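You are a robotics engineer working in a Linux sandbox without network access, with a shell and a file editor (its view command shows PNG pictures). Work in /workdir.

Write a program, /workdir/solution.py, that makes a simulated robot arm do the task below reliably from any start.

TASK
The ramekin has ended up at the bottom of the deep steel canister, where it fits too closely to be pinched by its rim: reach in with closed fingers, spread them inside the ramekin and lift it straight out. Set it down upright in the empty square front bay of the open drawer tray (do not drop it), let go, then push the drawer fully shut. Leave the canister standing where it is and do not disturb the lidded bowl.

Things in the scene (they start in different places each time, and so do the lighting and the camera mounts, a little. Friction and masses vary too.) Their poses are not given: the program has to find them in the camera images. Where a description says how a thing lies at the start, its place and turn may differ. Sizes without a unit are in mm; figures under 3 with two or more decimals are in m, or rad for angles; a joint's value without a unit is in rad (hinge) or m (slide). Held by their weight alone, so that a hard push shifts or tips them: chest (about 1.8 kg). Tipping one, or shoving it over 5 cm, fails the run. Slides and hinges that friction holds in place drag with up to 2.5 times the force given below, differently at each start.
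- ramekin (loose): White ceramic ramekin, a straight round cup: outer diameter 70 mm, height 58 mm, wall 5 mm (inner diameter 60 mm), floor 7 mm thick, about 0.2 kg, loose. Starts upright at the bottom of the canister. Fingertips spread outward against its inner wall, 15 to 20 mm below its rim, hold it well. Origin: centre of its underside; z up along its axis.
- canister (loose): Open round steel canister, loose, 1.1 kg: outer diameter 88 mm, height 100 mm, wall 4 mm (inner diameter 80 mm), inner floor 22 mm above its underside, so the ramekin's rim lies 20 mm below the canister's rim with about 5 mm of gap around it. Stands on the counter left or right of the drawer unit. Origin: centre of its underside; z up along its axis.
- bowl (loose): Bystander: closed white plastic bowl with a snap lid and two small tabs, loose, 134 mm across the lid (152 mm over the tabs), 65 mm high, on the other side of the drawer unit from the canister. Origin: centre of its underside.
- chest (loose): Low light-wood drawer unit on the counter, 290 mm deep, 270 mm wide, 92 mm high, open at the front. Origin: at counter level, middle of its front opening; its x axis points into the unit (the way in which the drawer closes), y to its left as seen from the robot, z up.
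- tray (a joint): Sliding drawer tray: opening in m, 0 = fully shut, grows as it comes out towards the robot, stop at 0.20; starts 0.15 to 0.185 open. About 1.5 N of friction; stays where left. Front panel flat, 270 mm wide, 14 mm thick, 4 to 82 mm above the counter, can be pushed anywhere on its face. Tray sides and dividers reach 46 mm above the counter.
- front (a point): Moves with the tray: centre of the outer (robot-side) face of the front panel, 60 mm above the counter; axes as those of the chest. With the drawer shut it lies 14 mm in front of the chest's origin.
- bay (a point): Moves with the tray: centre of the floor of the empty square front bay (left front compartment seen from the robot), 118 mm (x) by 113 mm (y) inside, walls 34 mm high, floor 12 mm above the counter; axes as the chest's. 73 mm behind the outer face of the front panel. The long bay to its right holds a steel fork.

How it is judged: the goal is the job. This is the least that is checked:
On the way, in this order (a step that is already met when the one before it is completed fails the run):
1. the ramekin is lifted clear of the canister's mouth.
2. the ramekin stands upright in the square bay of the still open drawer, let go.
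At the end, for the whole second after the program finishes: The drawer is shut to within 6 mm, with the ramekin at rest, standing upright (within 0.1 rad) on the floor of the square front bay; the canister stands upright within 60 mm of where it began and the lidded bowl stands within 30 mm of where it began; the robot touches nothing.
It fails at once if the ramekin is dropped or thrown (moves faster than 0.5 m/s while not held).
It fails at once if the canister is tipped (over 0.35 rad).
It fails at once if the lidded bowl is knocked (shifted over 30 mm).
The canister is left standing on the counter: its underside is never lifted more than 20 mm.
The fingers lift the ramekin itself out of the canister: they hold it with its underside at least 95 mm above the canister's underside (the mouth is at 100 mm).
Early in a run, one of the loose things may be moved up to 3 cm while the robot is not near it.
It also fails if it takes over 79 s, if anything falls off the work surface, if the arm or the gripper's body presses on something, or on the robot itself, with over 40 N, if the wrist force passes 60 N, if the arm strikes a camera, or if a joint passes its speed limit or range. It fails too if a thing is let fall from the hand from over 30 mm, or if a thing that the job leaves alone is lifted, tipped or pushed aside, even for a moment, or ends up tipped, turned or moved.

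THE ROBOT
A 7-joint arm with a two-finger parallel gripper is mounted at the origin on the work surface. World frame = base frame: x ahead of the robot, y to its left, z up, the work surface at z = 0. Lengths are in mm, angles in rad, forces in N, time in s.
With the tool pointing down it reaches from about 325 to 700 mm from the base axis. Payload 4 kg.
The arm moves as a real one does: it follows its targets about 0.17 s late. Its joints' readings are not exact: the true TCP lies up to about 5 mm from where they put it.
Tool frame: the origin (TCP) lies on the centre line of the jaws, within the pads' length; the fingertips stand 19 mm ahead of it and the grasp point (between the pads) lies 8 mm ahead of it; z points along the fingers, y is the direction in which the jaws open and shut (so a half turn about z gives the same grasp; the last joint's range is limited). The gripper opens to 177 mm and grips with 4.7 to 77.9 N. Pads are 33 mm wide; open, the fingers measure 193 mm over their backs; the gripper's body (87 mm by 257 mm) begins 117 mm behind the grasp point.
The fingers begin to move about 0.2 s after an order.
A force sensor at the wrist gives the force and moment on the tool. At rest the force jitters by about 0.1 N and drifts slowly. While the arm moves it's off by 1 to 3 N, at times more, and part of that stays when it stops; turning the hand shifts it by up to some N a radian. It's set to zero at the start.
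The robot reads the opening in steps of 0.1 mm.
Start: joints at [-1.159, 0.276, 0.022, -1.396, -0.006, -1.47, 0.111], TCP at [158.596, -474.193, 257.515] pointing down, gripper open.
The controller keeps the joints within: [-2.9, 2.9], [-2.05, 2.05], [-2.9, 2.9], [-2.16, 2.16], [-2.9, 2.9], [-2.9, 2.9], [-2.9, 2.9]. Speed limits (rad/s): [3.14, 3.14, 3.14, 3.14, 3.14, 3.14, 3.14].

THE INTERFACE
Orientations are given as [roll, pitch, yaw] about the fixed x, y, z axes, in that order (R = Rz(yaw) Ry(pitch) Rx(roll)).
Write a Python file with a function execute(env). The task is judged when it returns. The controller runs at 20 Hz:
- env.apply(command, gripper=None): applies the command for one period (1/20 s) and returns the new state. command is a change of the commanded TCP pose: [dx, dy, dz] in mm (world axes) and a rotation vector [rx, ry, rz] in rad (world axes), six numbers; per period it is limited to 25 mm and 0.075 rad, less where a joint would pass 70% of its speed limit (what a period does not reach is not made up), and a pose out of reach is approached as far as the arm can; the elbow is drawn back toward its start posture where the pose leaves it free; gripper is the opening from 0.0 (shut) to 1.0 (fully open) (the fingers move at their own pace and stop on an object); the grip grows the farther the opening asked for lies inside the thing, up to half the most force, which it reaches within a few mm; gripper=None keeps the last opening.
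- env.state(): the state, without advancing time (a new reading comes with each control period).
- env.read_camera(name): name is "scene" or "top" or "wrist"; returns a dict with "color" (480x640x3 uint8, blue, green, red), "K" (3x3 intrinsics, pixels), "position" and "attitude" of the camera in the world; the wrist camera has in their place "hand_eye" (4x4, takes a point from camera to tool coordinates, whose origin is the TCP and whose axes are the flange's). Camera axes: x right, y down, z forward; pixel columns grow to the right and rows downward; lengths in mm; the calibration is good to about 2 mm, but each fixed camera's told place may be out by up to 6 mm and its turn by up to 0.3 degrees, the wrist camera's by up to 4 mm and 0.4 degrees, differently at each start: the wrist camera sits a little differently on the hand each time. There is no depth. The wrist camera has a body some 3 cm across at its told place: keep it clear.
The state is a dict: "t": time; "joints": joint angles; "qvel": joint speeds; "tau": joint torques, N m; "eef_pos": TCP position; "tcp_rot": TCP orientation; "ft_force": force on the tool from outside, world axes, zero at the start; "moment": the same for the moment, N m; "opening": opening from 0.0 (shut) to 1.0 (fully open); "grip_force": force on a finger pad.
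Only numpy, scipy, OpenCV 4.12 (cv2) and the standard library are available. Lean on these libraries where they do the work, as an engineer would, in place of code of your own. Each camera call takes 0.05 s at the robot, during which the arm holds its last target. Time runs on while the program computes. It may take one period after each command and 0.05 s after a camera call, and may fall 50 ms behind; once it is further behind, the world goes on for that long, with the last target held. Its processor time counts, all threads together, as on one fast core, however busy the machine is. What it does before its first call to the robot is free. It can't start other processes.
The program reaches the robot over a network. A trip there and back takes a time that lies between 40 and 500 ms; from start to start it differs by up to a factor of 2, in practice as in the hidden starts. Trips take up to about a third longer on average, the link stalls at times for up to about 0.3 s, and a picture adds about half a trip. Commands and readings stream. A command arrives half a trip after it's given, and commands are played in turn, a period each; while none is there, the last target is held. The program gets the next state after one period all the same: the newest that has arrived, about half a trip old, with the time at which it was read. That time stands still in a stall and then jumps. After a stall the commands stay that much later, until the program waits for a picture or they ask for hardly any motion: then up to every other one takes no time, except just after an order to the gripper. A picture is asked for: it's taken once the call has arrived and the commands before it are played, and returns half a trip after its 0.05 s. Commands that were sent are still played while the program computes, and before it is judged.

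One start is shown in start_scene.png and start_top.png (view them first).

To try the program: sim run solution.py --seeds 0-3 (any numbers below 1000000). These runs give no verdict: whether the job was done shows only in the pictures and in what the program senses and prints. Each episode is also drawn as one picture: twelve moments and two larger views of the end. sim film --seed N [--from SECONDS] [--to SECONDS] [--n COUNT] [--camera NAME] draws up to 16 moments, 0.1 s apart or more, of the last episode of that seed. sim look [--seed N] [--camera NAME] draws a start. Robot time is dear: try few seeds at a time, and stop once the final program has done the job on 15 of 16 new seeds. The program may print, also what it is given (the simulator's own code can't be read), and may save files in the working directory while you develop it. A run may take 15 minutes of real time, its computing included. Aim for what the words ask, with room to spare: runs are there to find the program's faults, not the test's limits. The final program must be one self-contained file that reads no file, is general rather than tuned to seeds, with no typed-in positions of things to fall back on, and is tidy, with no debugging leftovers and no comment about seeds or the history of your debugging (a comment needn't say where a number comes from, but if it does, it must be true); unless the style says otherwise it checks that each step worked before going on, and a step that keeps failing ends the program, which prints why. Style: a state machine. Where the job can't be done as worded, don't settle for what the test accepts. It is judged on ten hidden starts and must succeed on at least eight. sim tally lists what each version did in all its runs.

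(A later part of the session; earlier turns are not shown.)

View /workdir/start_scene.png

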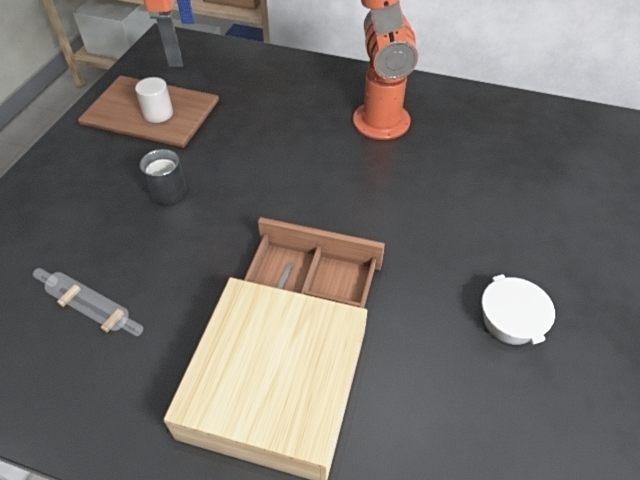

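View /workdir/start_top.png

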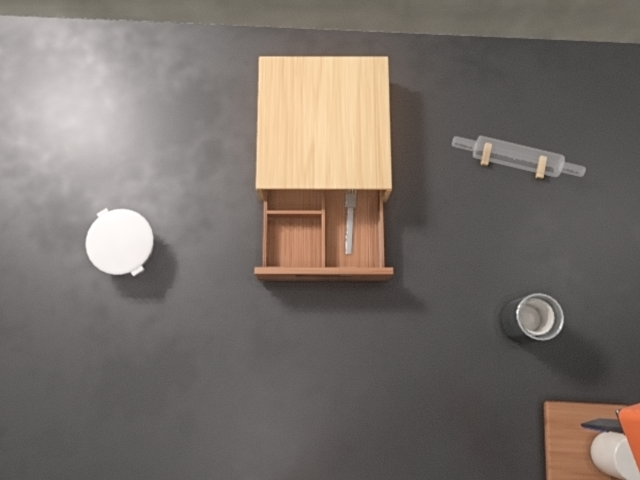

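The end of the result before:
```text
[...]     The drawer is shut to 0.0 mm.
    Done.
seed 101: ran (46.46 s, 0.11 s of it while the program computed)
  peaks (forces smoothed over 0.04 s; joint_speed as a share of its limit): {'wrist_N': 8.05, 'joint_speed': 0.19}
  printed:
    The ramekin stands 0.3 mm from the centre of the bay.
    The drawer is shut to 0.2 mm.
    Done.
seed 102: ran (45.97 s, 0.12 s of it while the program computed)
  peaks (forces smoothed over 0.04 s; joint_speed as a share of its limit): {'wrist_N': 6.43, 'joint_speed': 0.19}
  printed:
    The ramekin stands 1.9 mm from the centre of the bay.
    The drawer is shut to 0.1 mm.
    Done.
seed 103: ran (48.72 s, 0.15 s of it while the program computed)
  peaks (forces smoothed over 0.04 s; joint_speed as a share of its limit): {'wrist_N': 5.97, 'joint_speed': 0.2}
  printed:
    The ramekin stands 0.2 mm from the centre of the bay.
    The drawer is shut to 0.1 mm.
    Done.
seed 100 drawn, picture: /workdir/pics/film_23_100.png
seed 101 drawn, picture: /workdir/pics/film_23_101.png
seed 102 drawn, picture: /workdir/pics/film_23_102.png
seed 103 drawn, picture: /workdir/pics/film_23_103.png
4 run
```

```bash
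cd /workdir; sim tally; cat > mont.py <<'E'
import cv2,numpy as np,glob,sys
a=int(sys.argv[1]);im=[cv2.imread(sorted(glob.glob(f'pics/film_*_{s}.png'))[-1]) for s in range(a,a+4)]
cv2.imwrite(f'f{a}.png',cv2.resize(np.vstack([np.hstack(im[:2]),np.hstack(im[2:])]),None,fx=.83,fy=.83,interpolation=cv2.INTER_AREA))
E
python3 mont.py 100; ls pics | grep film
```

View /workdir/f100.png

```text
version 1, grab.py: 12 runs, on seeds 0-11; peak wrist force 1 N, highest fall 0 mm, largest shift of a thing to be left alone 0 mm
version 2, probe.py: 2 runs, on seeds 3,5; peak wrist force 2 N, highest fall 0 mm, largest shift of a thing to be left alone 0 mm
version 3, dbg.py: 2 runs, on seeds 0-1; peak wrist force 7 N, highest fall 0 mm, largest shift of a thing to be left alone 182 mm
version 4, dbg.py: 3 runs, on seeds 6,8,10; peak wrist force 9 N, highest fall 0 mm, largest shift of a thing to be left alone 185 mm
version 5, solution.py as it stands: 4 runs, on seeds 100-103; peak wrist force 8 N, highest fall 0 mm, largest shift of a thing to be left alone 184 mm
film_13_3.png
film_14_5.png
film_16_0.png
film_16_1.png
film_17_6.png
film_18_8.png
film_19_10.png
film_23_100.png
film_23_101.png
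film_23_102.png
film_23_103.png
```

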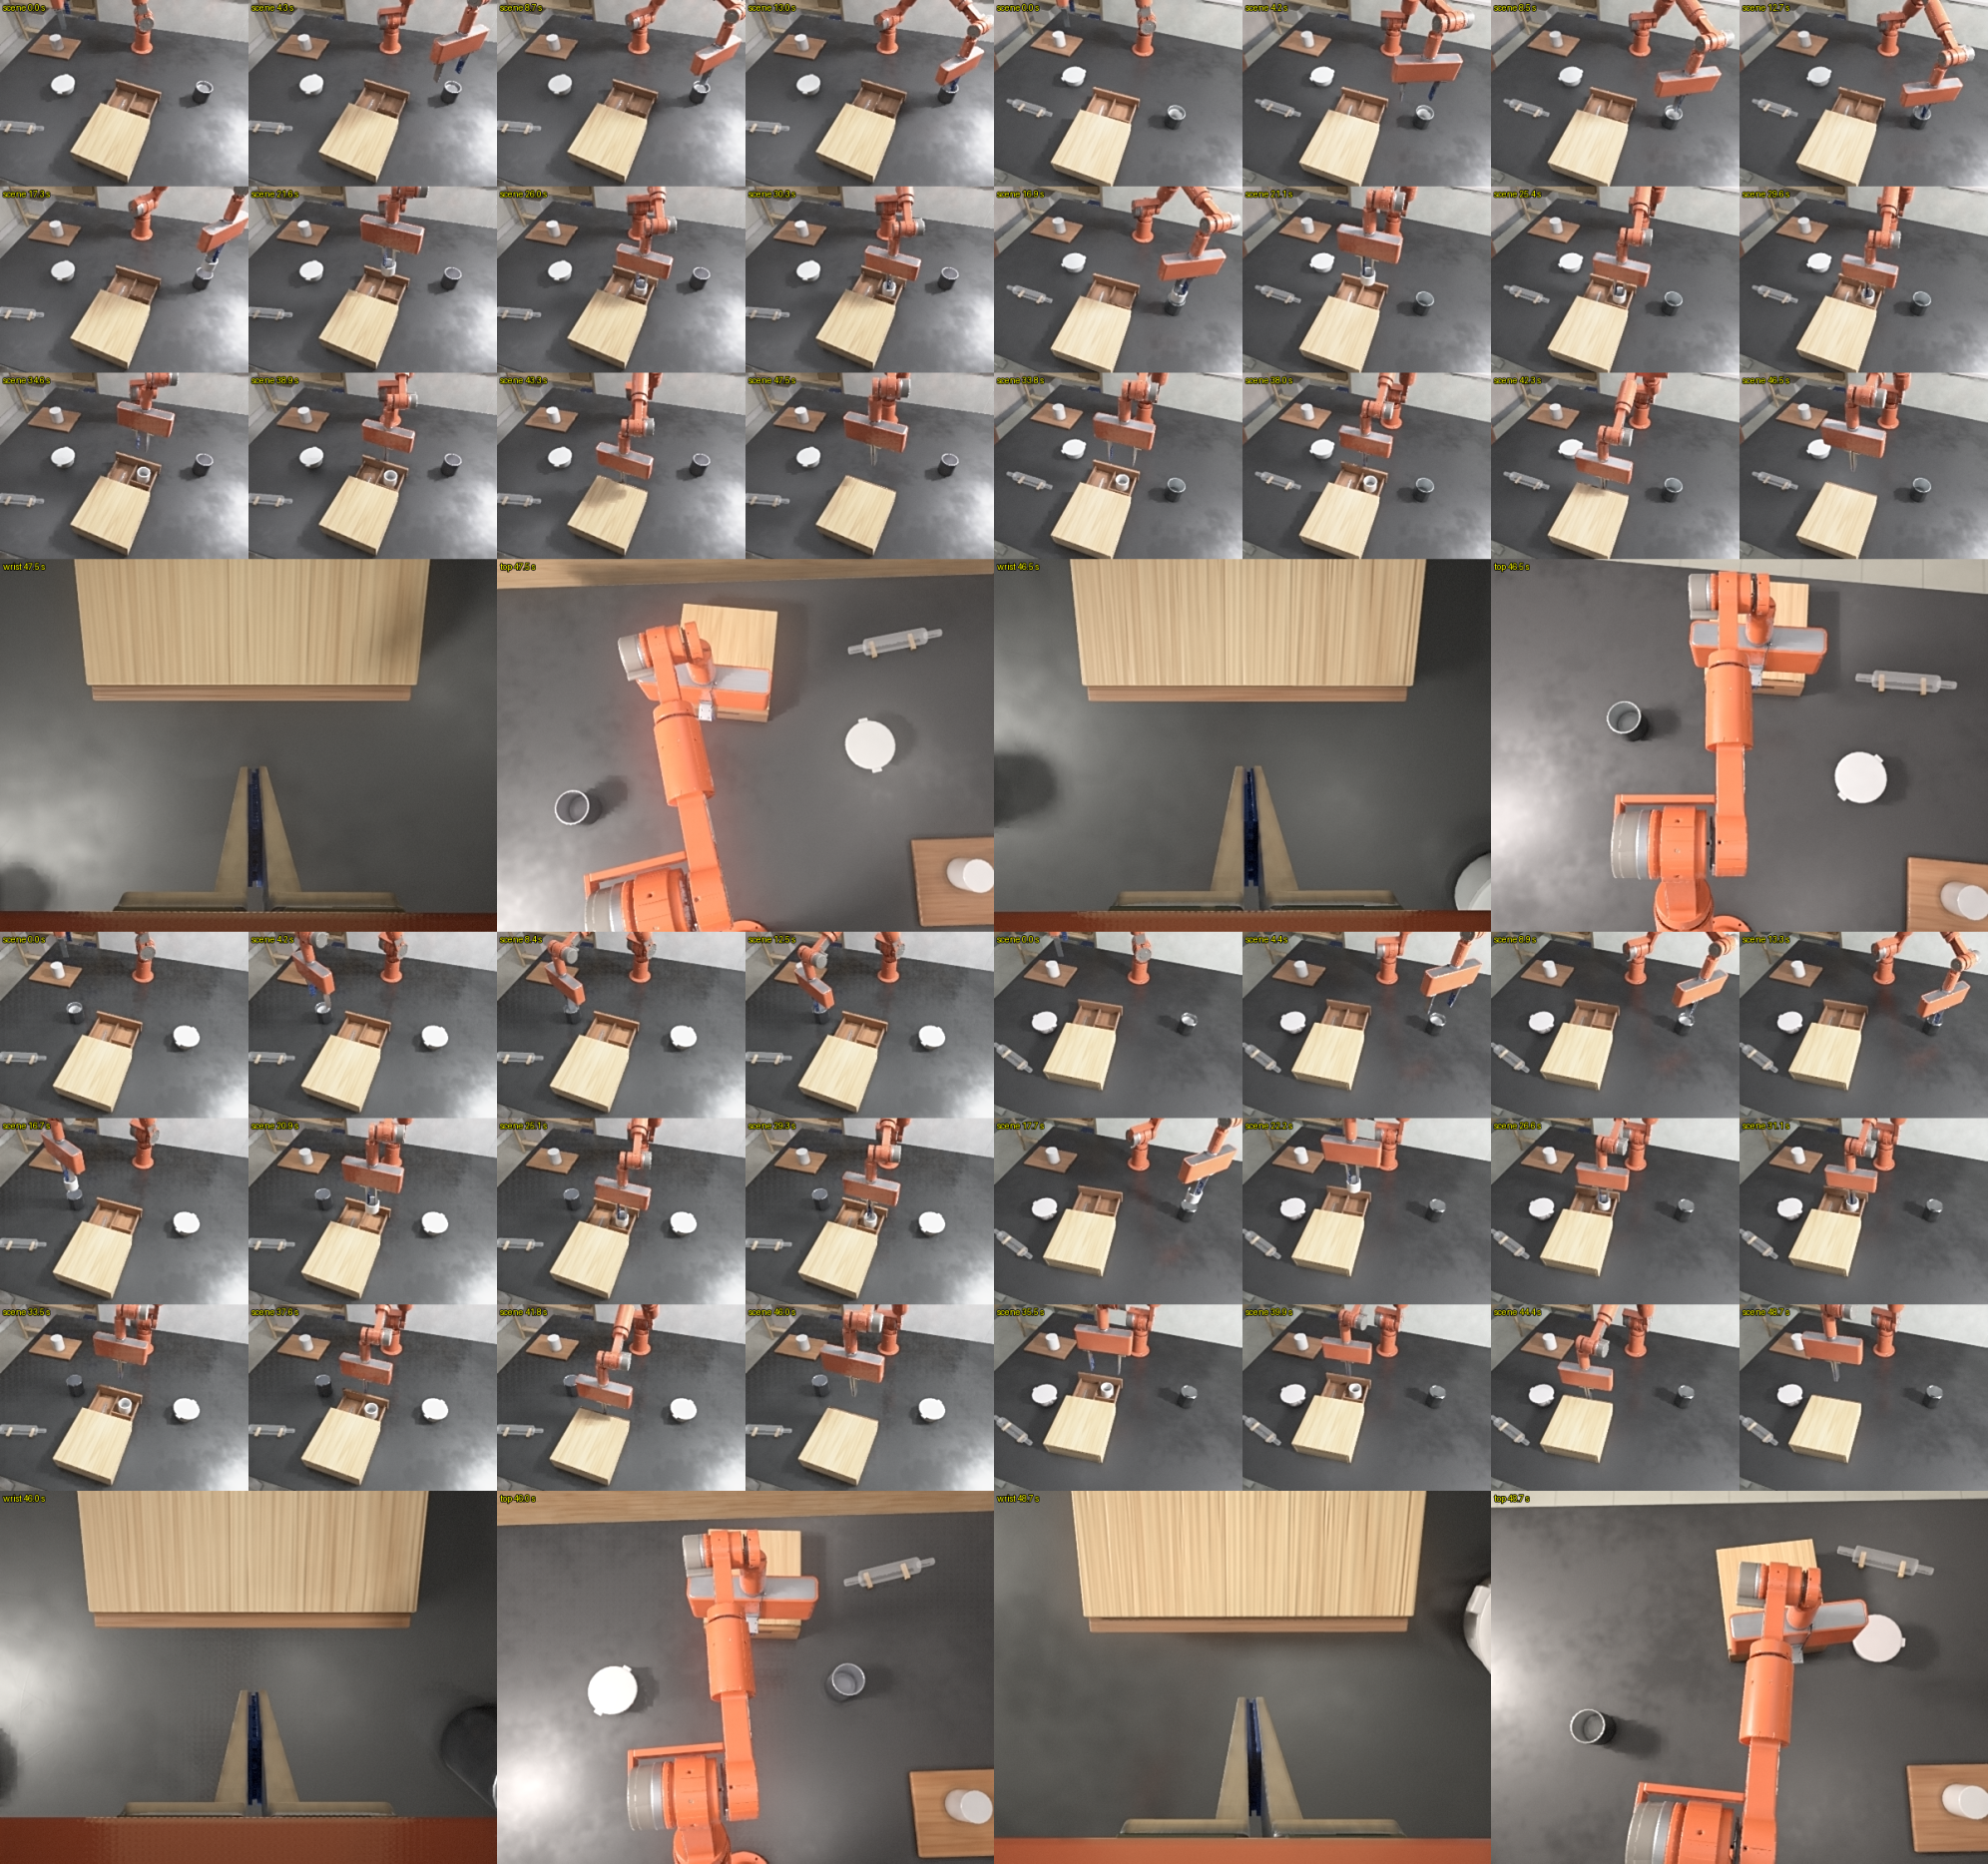

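```bash
cd /workdir; sim run solution.py --seeds 104-107 | grep -v drawn; python3 mont.py 104
```

View /workdir/f104.png

```text
seed 104: ran (46.31 s, 0.11 s of it while the program computed)
  peaks (forces smoothed over 0.04 s; joint_speed as a share of its limit): {'wrist_N': 9.26, 'joint_speed': 0.19}
  printed:
    The ramekin stands 0.9 mm from the centre of the bay.
    The drawer is shut to 0.1 mm.
    Done.
seed 105: ran (46.29 s, 0.11 s of it while the program computed)
  peaks (forces smoothed over 0.04 s; joint_speed as a share of its limit): {'wrist_N': 8.57, 'joint_speed': 0.21}
  printed:
    The ramekin stands 2.8 mm from the centre of the bay.
    The drawer is shut to 0.2 mm.
    Done.
seed 106: ran (46.51 s, 0.11 s of it while the program computed)
  peaks (forces smoothed over 0.04 s; joint_speed as a share of its limit): {'wrist_N': 9.33, 'joint_speed': 0.19}
  printed:
    The ramekin stands 1.5 mm from the centre of the bay.
    The drawer is shut to 0.2 mm.
    Done.
seed 107: ran (45.18 s, 0.09 s of it while the program computed)
  peaks (forces smoothed over 0.04 s; joint_speed as a share of its limit): {'wrist_N': 7.76, 'joint_speed': 0.14}
  printed:
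    The ramekin stands 5.9 mm from the centre of the bay.
    The drawer is shut to 0.1 mm.
    Done.
4 run
```

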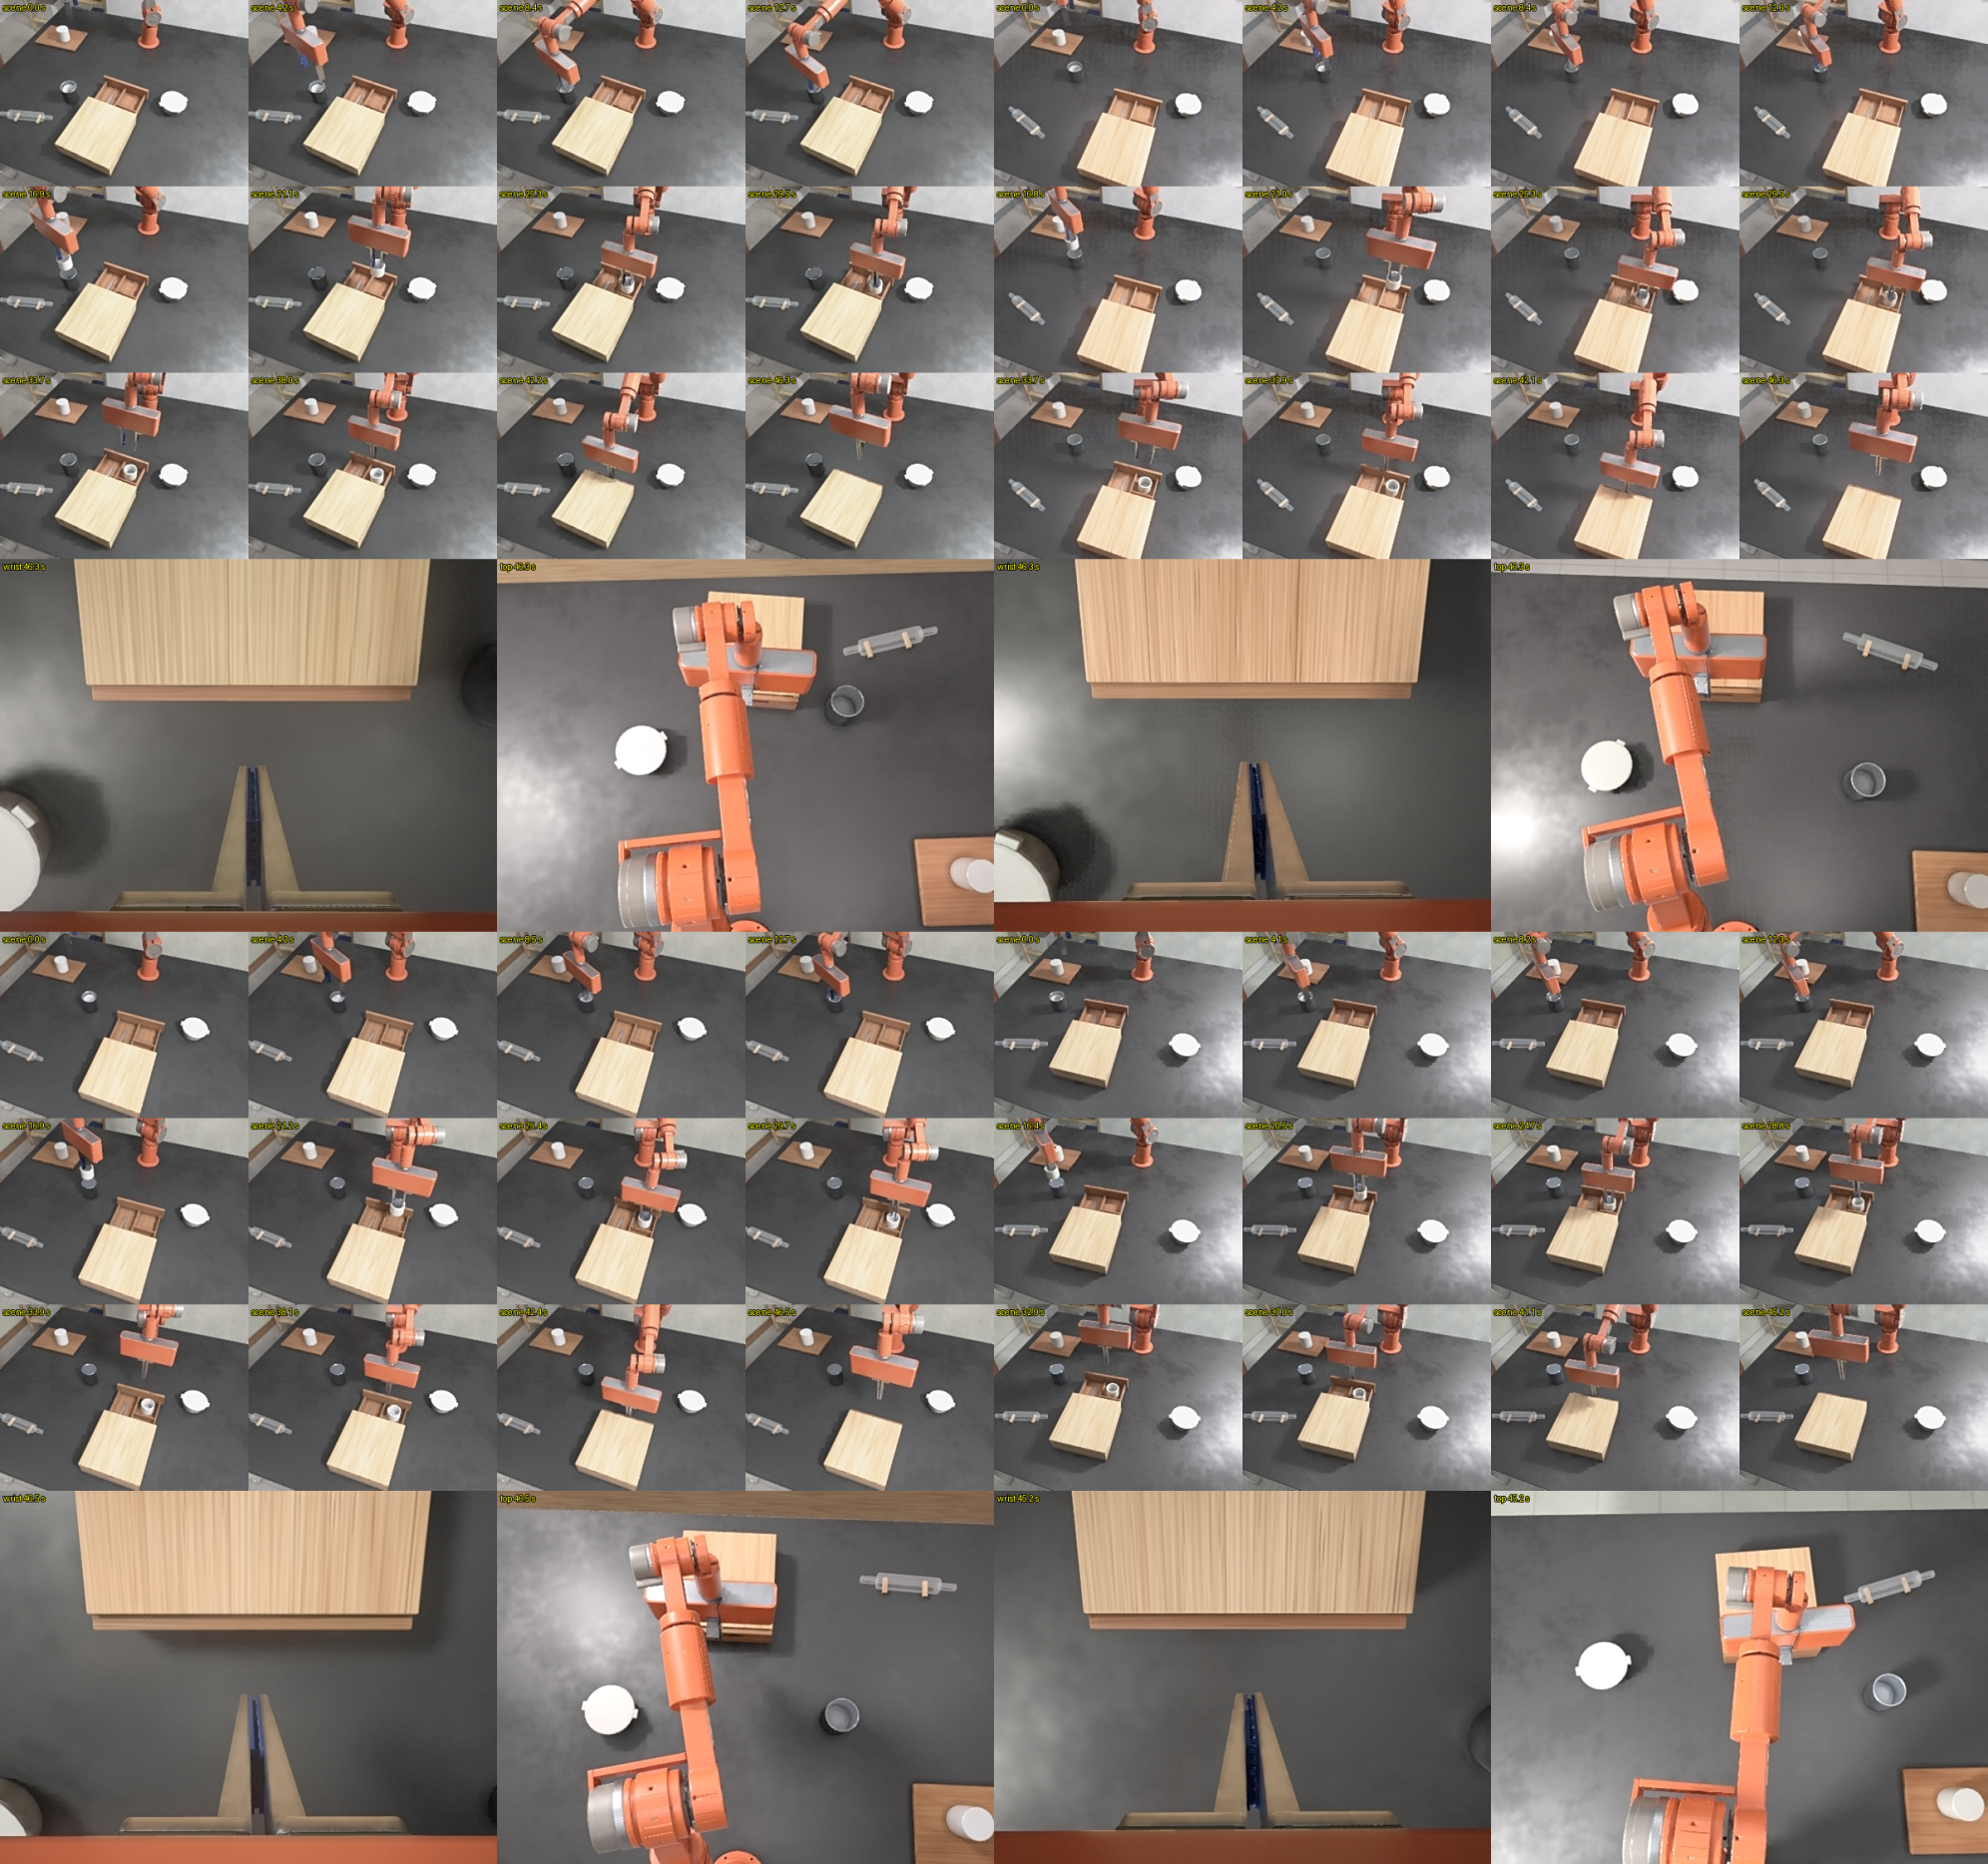

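```bash
cd /workdir; p=$(sim film --seed 107 --from 9 --to 32.5 --n 16 --camera wrist | grep -o '/workdir.*png'); cp $p m.png; p=$(sim film --seed 107 --from 31.3 --to 32.2 --n 4 --camera wrist | grep -o '/workdir.*png'); cp $p m2.png
```

View /workdir/m.png

View /workdir/m2.png

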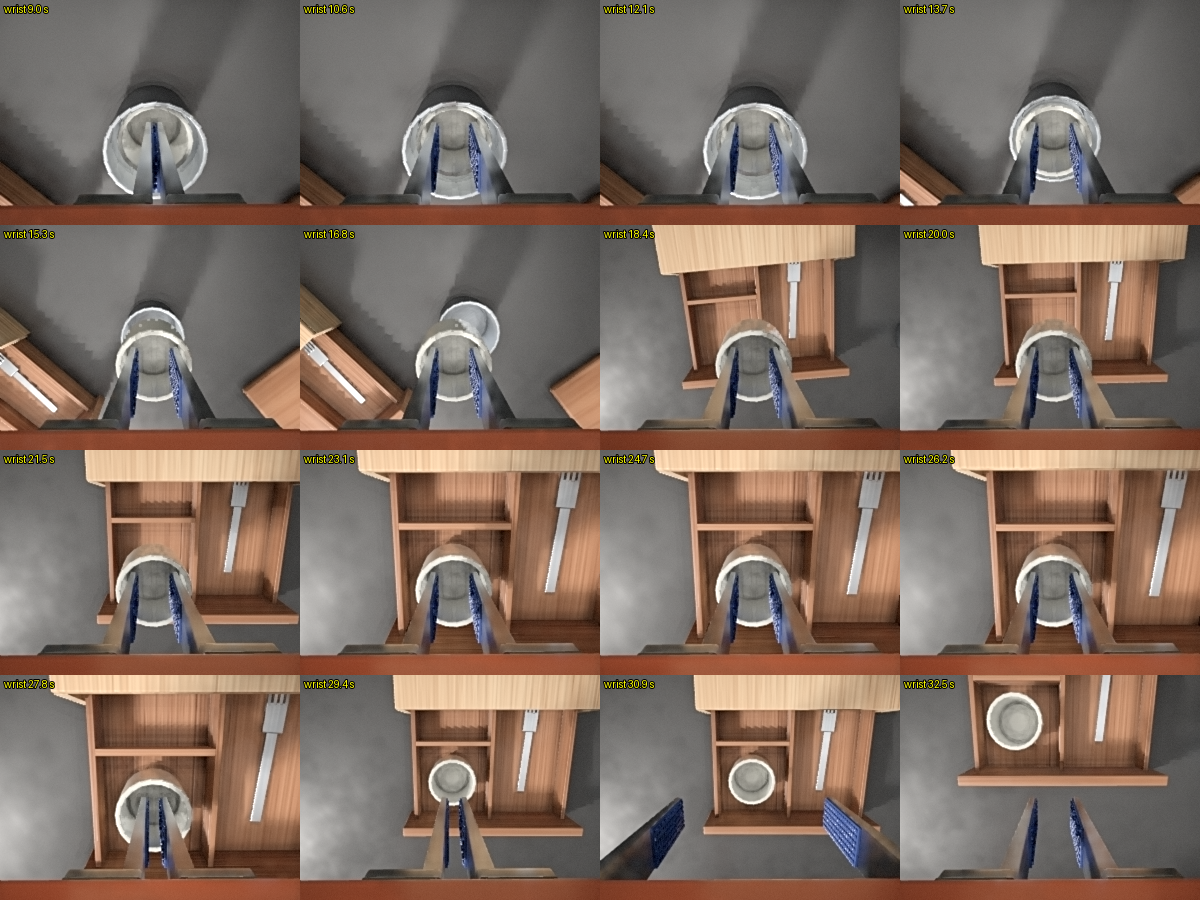

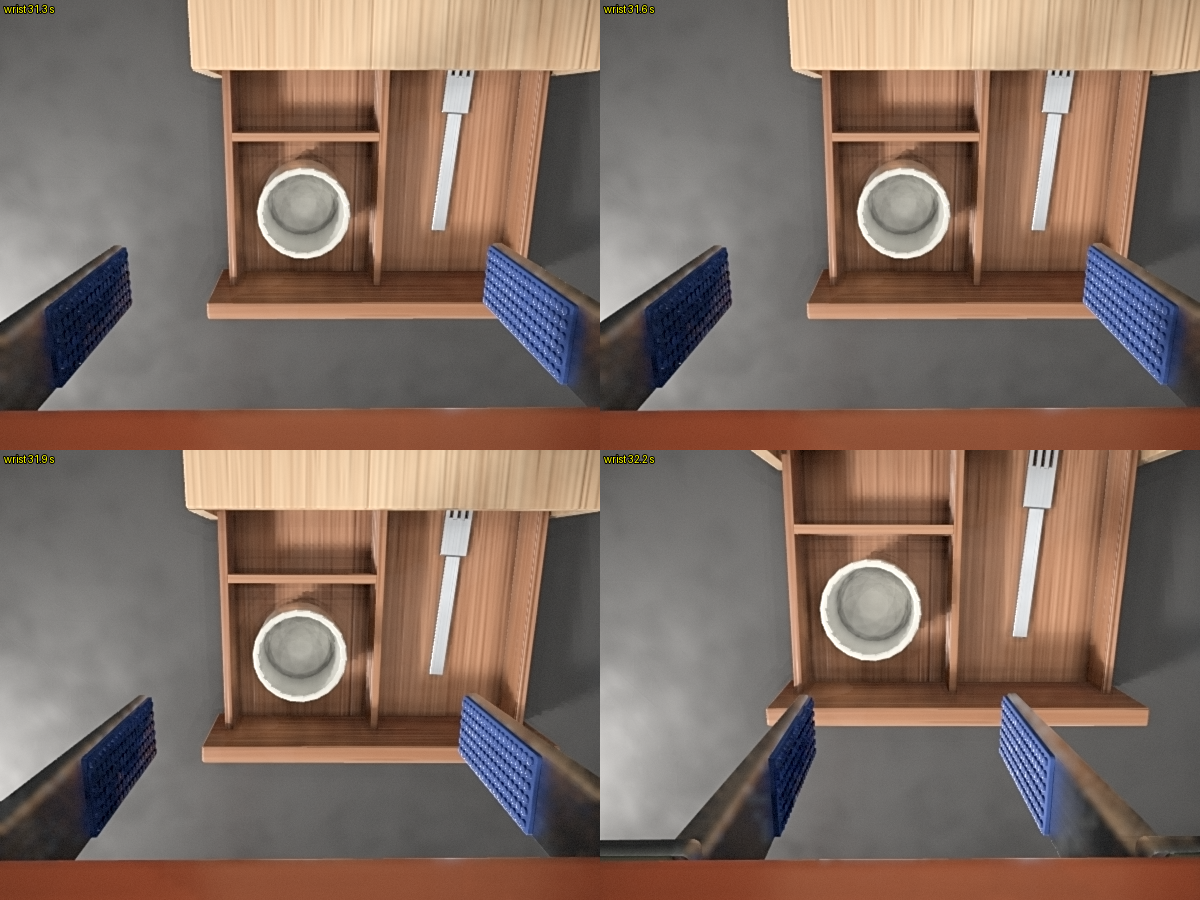

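```bash
cd /workdir; sim run solution.py --seeds 108-111 | grep -v drawn; python3 mont.py 108
```

View /workdir/f108.png

```text
seed 108: ran (47.43 s, 0.11 s of it while the program computed)
  peaks (forces smoothed over 0.04 s; joint_speed as a share of its limit): {'wrist_N': 9.5, 'joint_speed': 0.19}
  printed:
    The ramekin stands 1.0 mm from the centre of the bay.
    The drawer is shut to 0.1 mm.
    Done.
seed 109: ran (46.04 s, 0.11 s of it while the program computed)
  peaks (forces smoothed over 0.04 s; joint_speed as a share of its limit): {'wrist_N': 9.06, 'joint_speed': 0.2}
  printed:
    The ramekin stands 4.3 mm from the centre of the bay.
    The drawer is shut to 0.4 mm.
    Done.
seed 110: ran (46.37 s, 0.12 s of it while the program computed)
  peaks (forces smoothed over 0.04 s; joint_speed as a share of its limit): {'wrist_N': 10.37, 'joint_speed': 0.19}
  printed:
    The ramekin stands 1.2 mm from the centre of the bay.
    The drawer is shut to 0.4 mm.
    Done.
seed 111: ran (45.52 s, 0.11 s of it while the program computed)
  peaks (forces smoothed over 0.04 s; joint_speed as a share of its limit): {'wrist_N': 7.09, 'joint_speed': 0.18}
  printed:
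    The ramekin stands 1.1 mm from the centre of the bay.
    The drawer is shut to 0.1 mm.
    Done.
4 run
```

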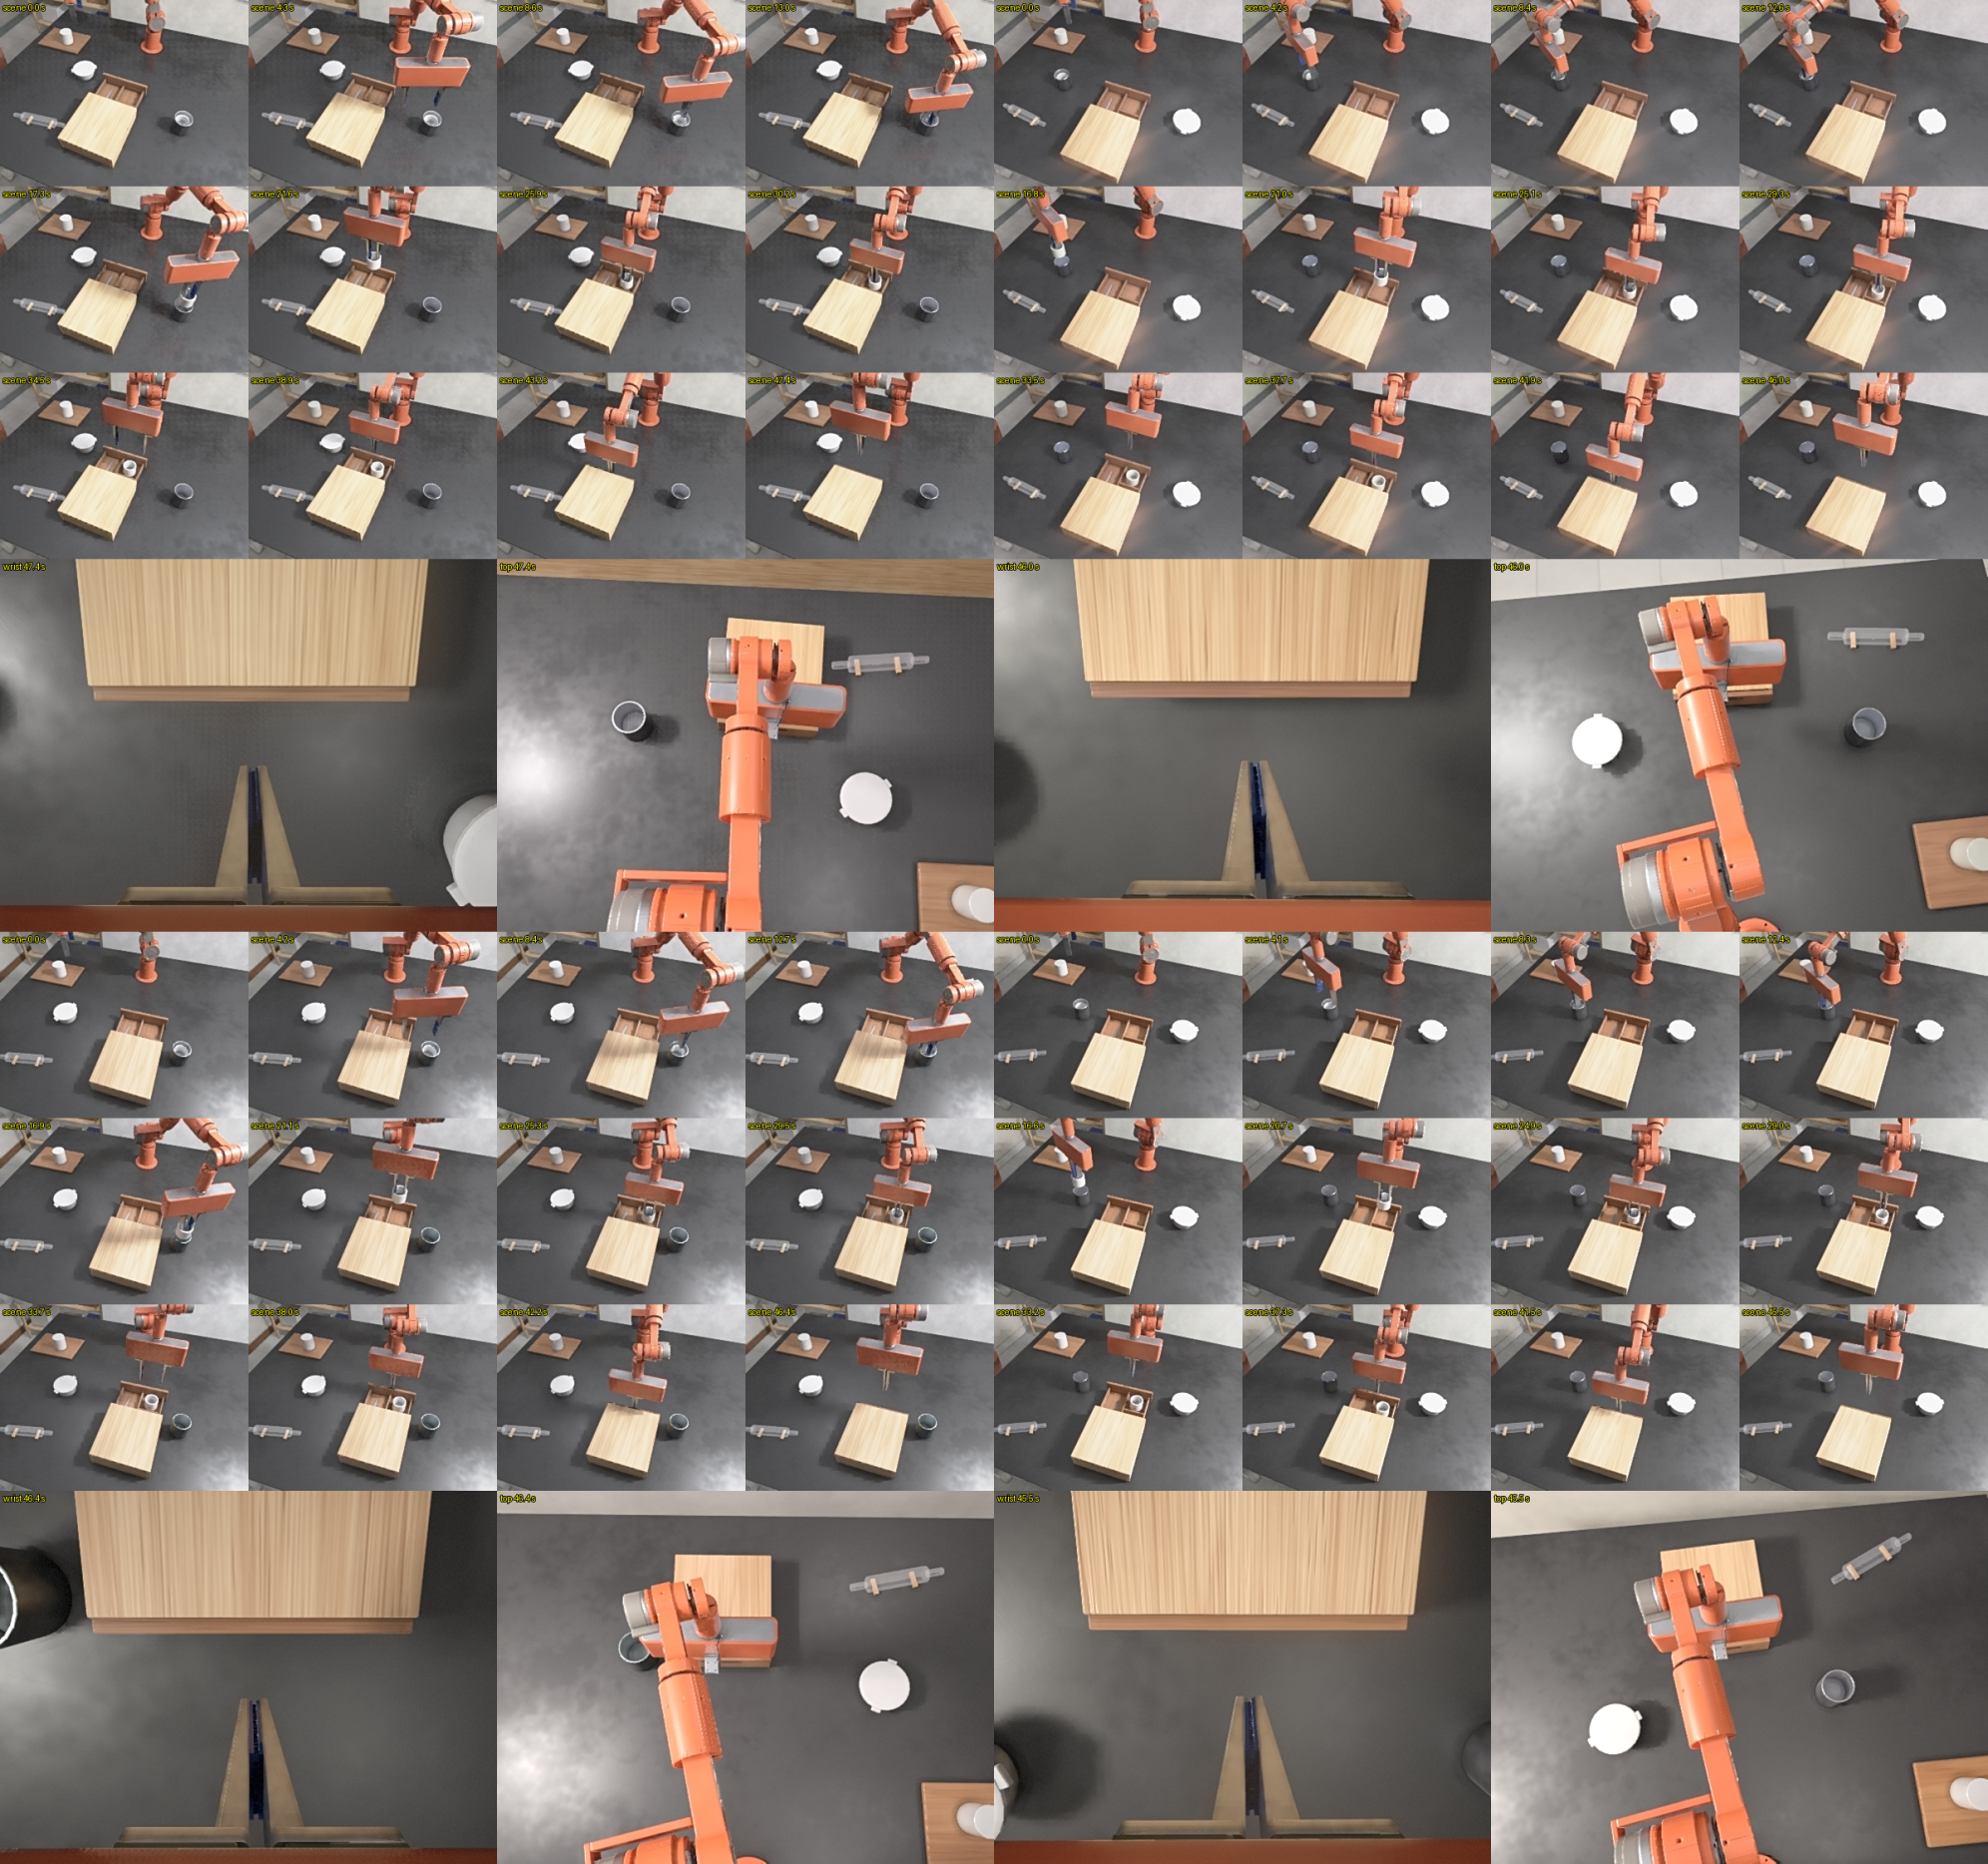

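```bash
cd /workdir; sim run solution.py --seeds 112-115 | grep -v drawn; python3 mont.py 112; sim tally
```

View /workdir/f112.png

```text
seed 112: ran (46.07 s, 0.09 s of it while the program computed)
  peaks (forces smoothed over 0.04 s; joint_speed as a share of its limit): {'wrist_N': 8.89, 'joint_speed': 0.19}
  printed:
    The ramekin stands 2.1 mm from the centre of the bay.
    The drawer is shut to 0.0 mm.
    Done.
seed 113: ran (47.58 s, 0.1 s of it while the program computed)
  peaks (forces smoothed over 0.04 s; joint_speed as a share of its limit): {'wrist_N': 8.85, 'joint_speed': 0.2}
  printed:
    The ramekin stands 1.6 mm from the centre of the bay.
    The drawer is shut to 0.1 mm.
    Done.
seed 114: ran (45.61 s, 0.1 s of it while the program computed)
  peaks (forces smoothed over 0.04 s; joint_speed as a share of its limit): {'wrist_N': 6.86, 'joint_speed': 0.19}
  printed:
    The ramekin stands 1.3 mm from the centre of the bay.
    The drawer is shut to 0.0 mm.
    Done.
seed 115: ran (46.49 s, 0.09 s of it while the program computed)
  peaks (forces smoothed over 0.04 s; joint_speed as a share of its limit): {'wrist_N': 9.23, 'joint_speed': 0.19}
  printed:
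    The ramekin stands 1.4 mm from the centre of the bay.
    The drawer is shut to 0.1 mm.
    Done.
4 run
version 1, grab.py: 12 runs, on seeds 0-11; peak wrist force 1 N, highest fall 0 mm, largest shift of a thing to be left alone 0 mm
version 2, probe.py: 2 runs, on seeds 3,5; peak wrist force 2 N, highest fall 0 mm, largest shift of a thing to be left alone 0 mm
version 3, dbg.py: 2 runs, on seeds 0-1; peak wrist force 7 N, highest fall 0 mm, largest shift of a thing to be left alone 182 mm
version 4, dbg.py: 3 runs, on seeds 6,8,10; peak wrist force 9 N, highest fall 0 mm, largest shift of a thing to be left alone 185 mm
version 5, solution.py as it stands: 16 runs, on seeds 100-115; peak wrist force 10 N, highest fall 0 mm, largest shift of a thing to be left alone 184 mm
```

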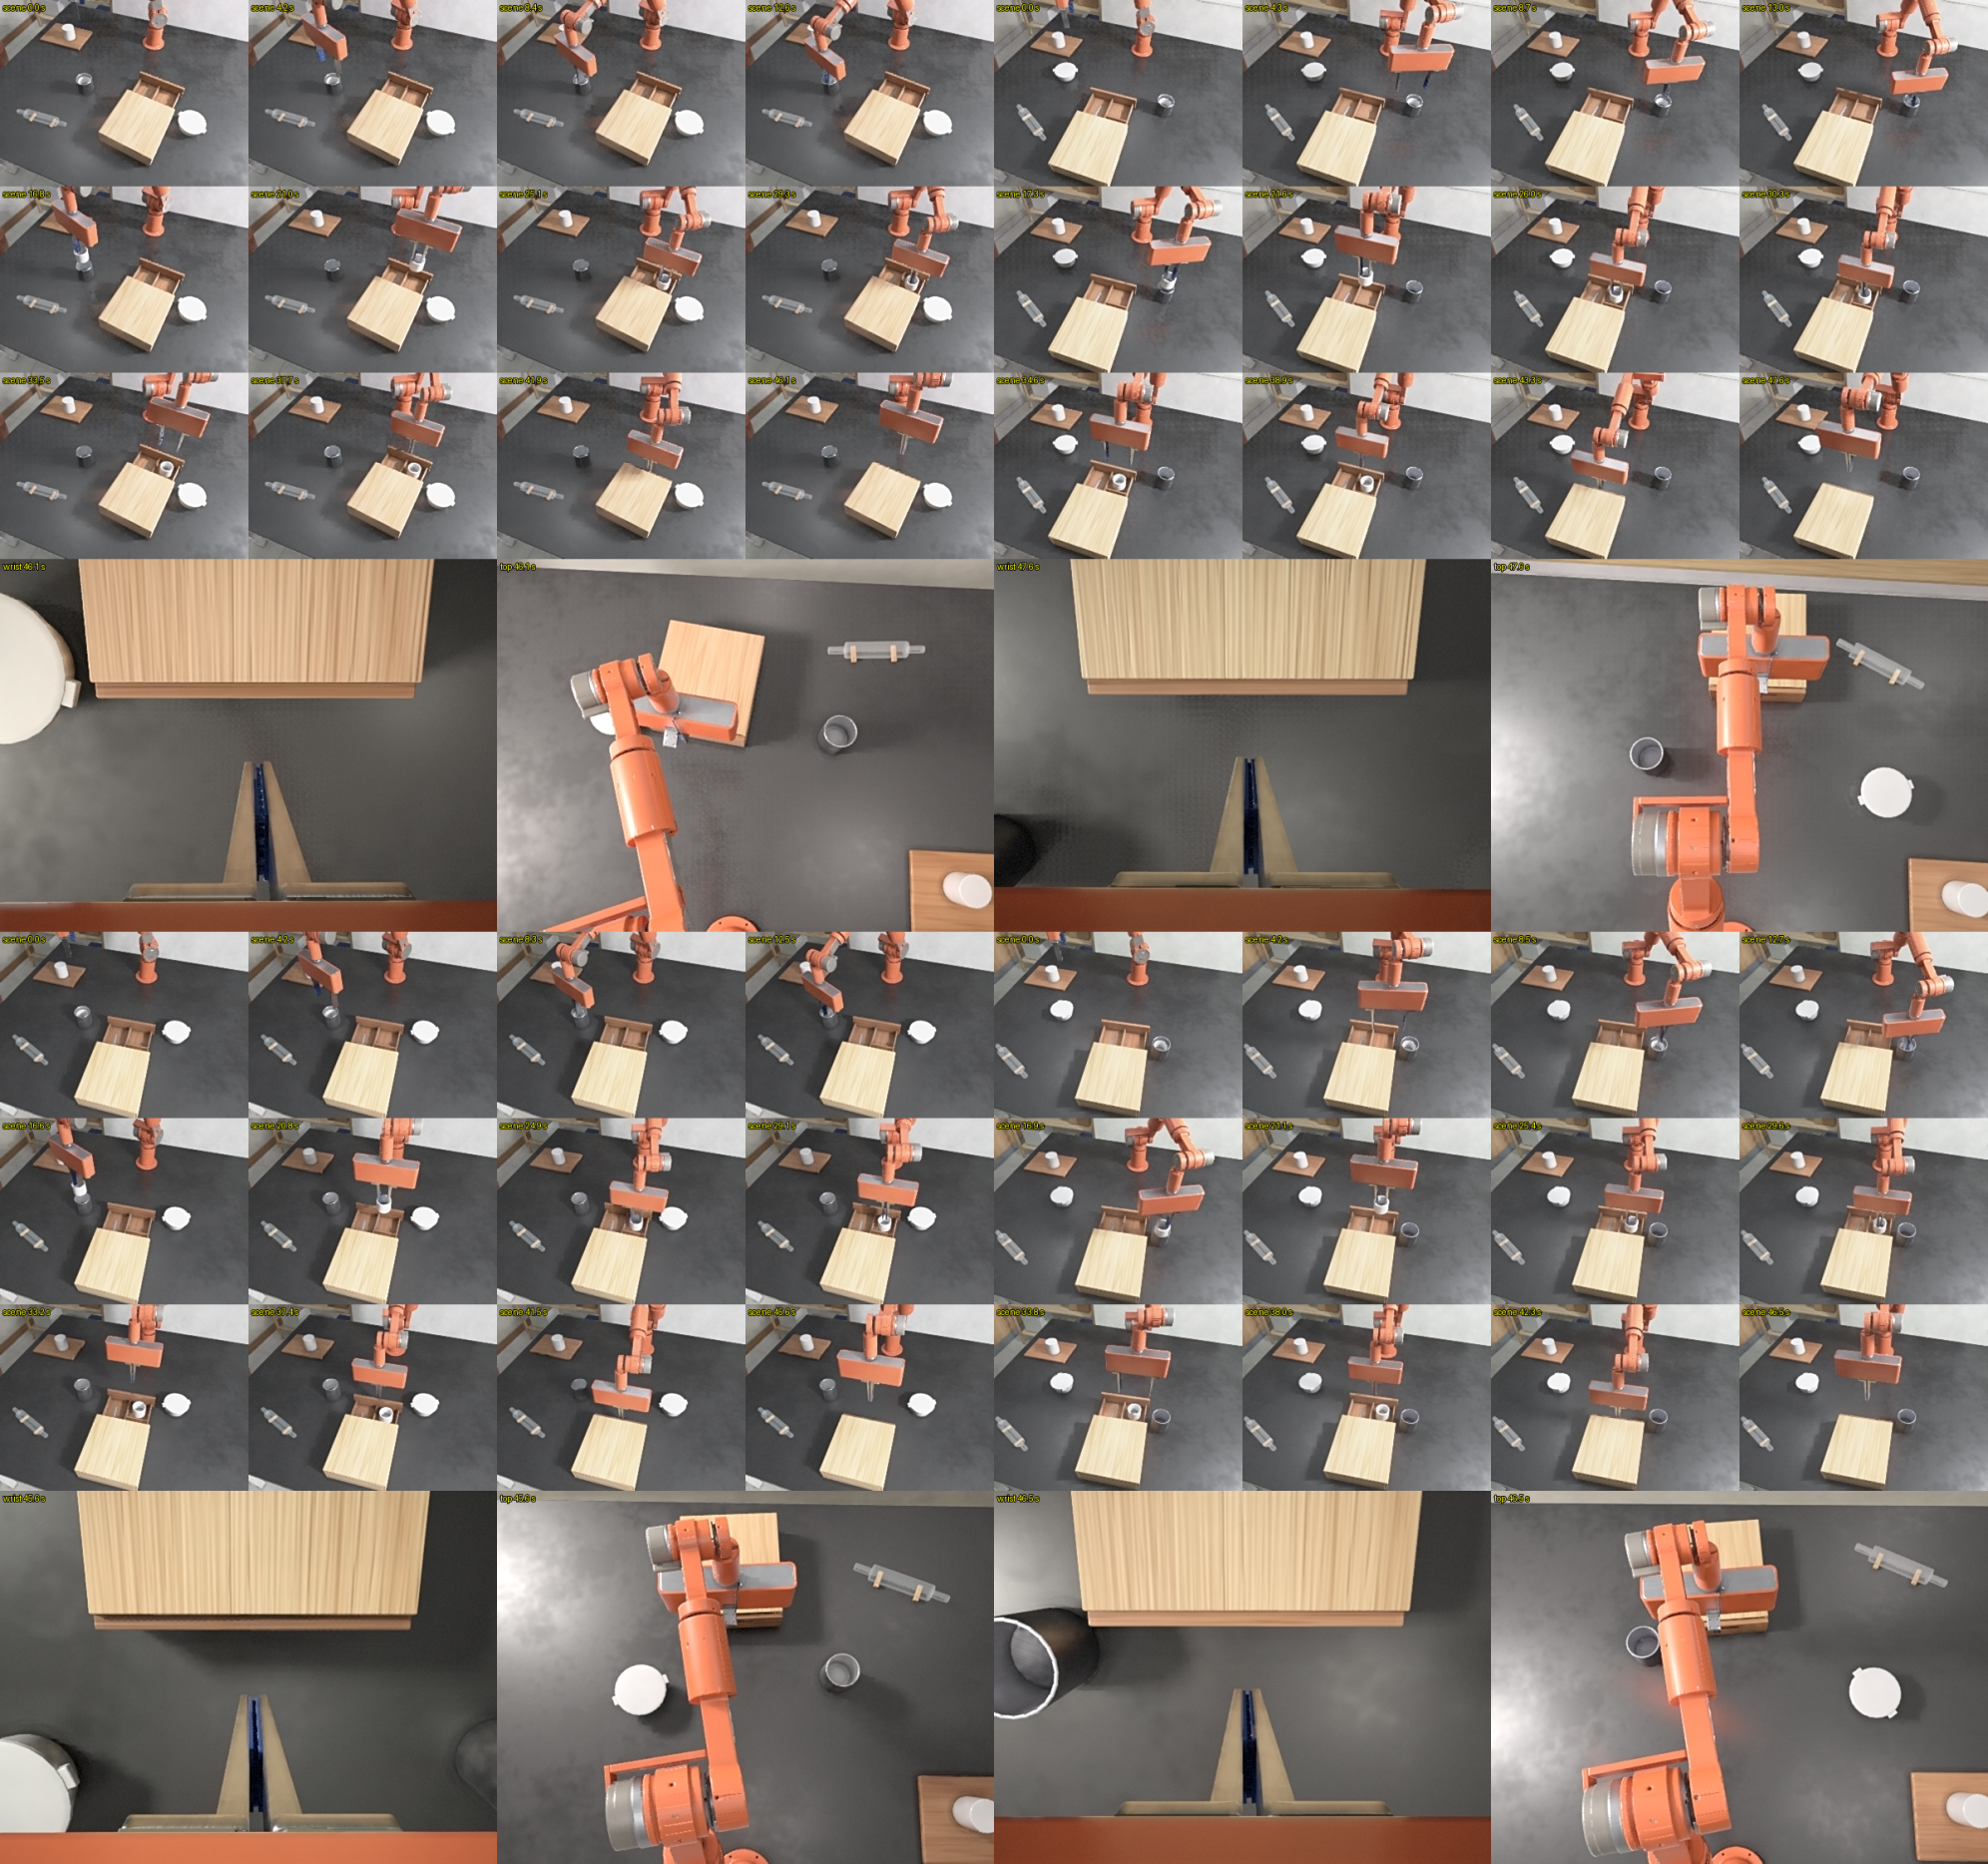

